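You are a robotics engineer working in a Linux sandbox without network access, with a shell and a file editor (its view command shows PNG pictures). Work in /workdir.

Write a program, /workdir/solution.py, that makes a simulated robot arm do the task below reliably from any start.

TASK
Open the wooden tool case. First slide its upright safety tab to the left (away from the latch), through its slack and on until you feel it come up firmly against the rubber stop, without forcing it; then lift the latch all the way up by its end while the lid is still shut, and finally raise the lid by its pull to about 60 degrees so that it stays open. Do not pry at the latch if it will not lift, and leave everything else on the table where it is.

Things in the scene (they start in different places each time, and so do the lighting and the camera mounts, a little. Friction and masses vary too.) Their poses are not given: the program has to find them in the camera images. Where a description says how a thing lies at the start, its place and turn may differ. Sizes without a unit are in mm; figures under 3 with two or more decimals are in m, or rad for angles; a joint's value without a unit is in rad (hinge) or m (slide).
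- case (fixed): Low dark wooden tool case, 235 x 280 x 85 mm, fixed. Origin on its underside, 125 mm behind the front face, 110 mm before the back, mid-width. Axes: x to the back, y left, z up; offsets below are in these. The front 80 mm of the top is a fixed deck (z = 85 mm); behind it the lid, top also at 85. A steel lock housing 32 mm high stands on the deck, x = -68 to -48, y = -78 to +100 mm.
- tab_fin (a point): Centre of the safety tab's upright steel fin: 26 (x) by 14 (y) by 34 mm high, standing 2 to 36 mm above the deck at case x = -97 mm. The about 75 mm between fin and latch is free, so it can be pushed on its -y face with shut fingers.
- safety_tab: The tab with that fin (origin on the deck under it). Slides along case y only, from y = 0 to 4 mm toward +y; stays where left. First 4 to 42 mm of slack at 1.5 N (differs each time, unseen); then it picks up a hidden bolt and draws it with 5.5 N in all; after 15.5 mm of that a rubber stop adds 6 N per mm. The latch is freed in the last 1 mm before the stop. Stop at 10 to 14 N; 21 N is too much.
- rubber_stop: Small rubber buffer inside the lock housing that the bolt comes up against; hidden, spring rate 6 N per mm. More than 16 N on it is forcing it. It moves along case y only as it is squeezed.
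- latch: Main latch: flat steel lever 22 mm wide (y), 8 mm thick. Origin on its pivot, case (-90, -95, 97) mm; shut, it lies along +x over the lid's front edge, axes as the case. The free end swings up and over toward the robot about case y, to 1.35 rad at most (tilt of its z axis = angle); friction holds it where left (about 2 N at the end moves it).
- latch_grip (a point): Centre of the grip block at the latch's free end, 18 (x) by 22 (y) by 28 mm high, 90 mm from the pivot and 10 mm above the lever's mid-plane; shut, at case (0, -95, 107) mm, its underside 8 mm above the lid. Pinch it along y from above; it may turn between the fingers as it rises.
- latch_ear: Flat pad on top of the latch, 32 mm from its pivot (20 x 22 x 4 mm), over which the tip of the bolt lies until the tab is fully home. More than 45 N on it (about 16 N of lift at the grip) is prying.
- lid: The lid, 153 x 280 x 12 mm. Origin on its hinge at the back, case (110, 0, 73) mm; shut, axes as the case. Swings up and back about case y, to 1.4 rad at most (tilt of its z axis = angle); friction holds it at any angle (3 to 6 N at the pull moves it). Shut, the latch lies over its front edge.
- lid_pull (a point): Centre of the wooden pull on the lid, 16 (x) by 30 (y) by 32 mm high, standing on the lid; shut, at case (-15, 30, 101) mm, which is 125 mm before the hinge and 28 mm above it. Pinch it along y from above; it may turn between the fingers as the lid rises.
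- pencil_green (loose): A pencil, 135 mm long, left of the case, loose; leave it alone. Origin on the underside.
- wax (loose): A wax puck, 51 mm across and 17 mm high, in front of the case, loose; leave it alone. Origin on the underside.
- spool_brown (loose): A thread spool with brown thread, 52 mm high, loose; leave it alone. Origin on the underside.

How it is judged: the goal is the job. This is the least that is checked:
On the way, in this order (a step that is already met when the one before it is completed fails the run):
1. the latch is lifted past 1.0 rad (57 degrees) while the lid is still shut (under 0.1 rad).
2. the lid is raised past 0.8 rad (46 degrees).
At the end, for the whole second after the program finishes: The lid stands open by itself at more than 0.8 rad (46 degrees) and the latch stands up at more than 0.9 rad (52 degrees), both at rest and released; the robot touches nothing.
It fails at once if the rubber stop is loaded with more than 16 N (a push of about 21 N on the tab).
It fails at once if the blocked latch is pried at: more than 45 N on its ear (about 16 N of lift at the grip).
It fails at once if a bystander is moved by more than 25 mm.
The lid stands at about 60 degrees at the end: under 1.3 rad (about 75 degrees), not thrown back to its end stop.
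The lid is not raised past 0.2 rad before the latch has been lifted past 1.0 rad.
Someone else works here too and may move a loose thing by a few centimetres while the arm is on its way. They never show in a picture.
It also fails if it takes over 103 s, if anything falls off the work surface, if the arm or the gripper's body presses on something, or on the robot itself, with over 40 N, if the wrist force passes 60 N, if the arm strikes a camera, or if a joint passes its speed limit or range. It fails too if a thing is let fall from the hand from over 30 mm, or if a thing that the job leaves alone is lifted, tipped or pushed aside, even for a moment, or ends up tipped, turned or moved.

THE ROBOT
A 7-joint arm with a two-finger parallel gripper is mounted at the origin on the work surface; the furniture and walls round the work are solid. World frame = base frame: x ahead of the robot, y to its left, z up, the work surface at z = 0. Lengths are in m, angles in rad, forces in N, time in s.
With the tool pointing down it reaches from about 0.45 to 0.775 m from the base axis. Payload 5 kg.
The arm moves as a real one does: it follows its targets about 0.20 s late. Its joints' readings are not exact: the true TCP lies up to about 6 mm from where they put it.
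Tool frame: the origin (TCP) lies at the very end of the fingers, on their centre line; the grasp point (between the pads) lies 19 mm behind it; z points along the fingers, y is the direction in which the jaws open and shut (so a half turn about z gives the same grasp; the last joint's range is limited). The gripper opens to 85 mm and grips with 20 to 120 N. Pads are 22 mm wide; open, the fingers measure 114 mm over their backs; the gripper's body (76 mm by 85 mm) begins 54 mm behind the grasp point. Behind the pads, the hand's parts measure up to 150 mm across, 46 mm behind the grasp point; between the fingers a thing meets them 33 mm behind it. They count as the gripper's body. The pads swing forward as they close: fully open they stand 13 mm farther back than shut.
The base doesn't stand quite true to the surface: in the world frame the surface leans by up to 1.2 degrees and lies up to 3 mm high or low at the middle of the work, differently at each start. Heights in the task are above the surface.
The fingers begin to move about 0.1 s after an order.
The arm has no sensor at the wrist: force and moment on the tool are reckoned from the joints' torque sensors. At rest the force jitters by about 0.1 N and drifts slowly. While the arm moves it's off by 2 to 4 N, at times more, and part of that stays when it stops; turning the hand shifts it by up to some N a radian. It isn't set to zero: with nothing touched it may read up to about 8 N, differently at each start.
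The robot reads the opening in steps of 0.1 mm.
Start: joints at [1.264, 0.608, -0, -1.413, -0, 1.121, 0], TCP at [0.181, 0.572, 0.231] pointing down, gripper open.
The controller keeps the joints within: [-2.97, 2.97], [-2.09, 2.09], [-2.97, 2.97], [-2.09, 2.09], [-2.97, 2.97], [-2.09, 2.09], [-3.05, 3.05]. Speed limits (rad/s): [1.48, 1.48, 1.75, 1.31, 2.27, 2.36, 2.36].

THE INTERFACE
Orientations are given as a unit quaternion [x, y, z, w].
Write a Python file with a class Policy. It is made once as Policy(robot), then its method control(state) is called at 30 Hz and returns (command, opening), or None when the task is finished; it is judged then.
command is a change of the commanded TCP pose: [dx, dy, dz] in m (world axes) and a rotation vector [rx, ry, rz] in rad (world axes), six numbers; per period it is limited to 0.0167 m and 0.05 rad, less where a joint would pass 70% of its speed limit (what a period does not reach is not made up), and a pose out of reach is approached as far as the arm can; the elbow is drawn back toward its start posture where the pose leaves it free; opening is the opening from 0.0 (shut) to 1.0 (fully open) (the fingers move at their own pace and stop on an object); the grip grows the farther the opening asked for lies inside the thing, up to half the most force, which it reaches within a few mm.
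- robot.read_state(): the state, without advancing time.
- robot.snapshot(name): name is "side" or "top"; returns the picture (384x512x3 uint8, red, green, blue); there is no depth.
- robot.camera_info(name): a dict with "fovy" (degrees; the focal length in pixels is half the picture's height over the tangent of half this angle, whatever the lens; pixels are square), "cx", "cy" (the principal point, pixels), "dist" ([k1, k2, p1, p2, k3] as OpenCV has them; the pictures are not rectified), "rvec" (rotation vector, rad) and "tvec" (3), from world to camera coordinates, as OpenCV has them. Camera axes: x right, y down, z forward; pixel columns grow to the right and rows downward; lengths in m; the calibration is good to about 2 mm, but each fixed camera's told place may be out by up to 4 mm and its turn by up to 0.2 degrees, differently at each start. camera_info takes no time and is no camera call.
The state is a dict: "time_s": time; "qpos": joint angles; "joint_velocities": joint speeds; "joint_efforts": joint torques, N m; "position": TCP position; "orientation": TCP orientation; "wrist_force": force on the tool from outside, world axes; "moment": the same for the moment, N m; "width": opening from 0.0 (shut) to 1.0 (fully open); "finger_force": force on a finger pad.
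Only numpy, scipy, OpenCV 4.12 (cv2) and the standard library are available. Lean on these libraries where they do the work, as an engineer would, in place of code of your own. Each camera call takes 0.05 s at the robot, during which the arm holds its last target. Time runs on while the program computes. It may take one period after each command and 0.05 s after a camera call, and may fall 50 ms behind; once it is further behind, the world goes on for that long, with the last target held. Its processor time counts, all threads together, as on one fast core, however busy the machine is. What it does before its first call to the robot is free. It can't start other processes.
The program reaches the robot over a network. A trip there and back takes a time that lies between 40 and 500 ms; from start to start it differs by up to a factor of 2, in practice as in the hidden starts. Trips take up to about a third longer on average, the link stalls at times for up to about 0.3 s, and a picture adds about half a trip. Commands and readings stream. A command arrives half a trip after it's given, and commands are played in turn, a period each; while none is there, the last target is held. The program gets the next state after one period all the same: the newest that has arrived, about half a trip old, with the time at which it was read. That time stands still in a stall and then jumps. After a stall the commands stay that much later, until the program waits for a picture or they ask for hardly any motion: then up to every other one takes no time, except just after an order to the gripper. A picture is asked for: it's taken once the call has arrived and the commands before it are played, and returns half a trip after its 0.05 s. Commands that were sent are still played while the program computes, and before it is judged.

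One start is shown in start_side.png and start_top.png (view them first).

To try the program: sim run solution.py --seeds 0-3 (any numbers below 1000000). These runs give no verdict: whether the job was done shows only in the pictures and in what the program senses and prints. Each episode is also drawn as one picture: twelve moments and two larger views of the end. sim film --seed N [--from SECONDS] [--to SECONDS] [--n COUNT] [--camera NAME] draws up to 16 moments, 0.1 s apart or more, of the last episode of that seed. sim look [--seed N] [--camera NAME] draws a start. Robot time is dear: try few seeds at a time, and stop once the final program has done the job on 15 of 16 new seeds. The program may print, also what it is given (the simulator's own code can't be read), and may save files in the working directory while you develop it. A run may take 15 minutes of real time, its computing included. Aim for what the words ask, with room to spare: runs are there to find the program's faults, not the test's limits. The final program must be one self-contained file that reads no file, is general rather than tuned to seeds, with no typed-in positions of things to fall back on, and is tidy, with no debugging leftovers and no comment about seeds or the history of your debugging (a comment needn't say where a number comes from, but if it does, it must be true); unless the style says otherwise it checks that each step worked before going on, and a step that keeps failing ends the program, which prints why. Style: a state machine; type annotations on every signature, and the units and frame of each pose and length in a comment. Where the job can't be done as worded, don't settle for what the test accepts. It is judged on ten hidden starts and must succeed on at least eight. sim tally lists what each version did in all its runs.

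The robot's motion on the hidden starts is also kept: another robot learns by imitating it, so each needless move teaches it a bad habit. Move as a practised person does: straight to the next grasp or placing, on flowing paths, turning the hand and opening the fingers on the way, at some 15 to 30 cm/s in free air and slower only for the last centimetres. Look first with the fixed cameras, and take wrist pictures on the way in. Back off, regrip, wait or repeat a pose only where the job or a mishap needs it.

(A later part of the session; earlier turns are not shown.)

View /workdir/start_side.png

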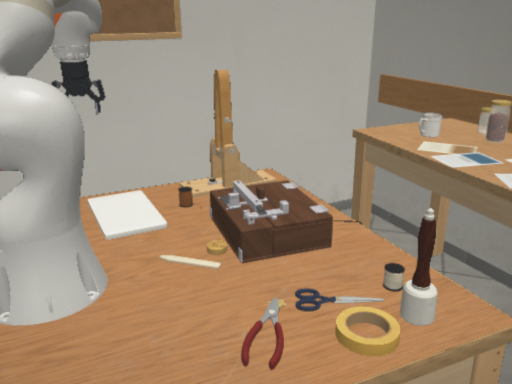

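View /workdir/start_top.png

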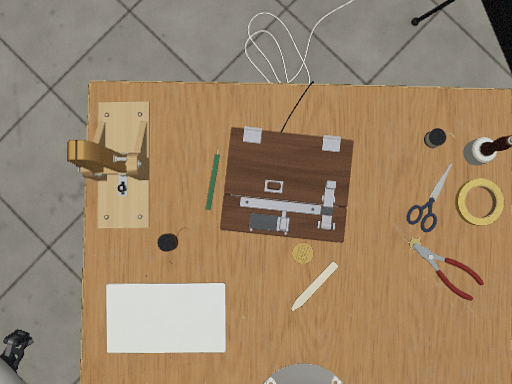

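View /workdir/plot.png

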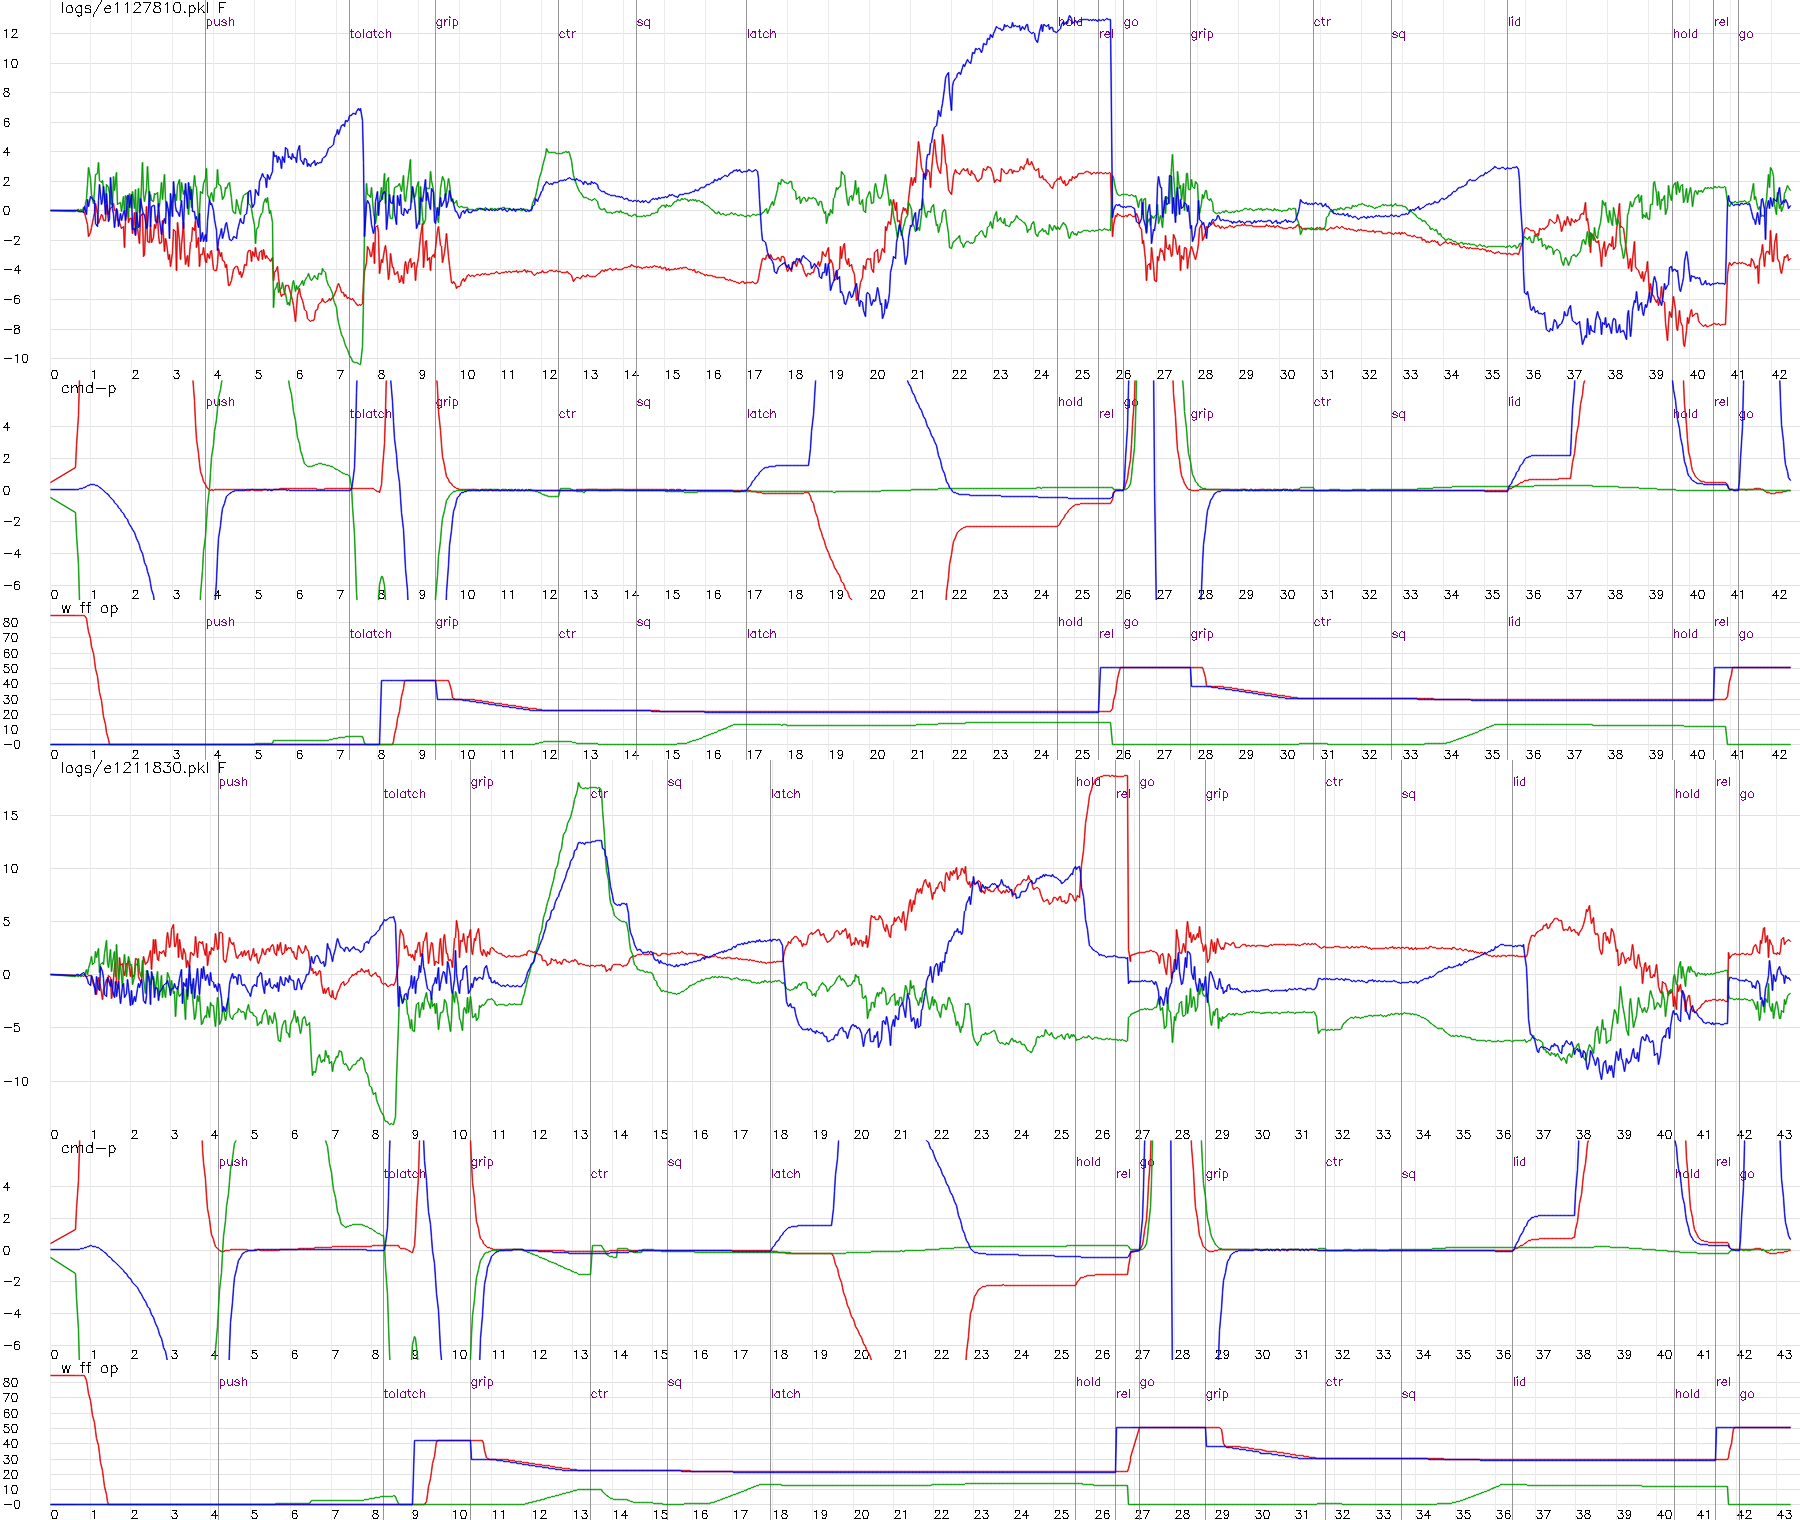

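View /workdir/pics/film_22_1.png

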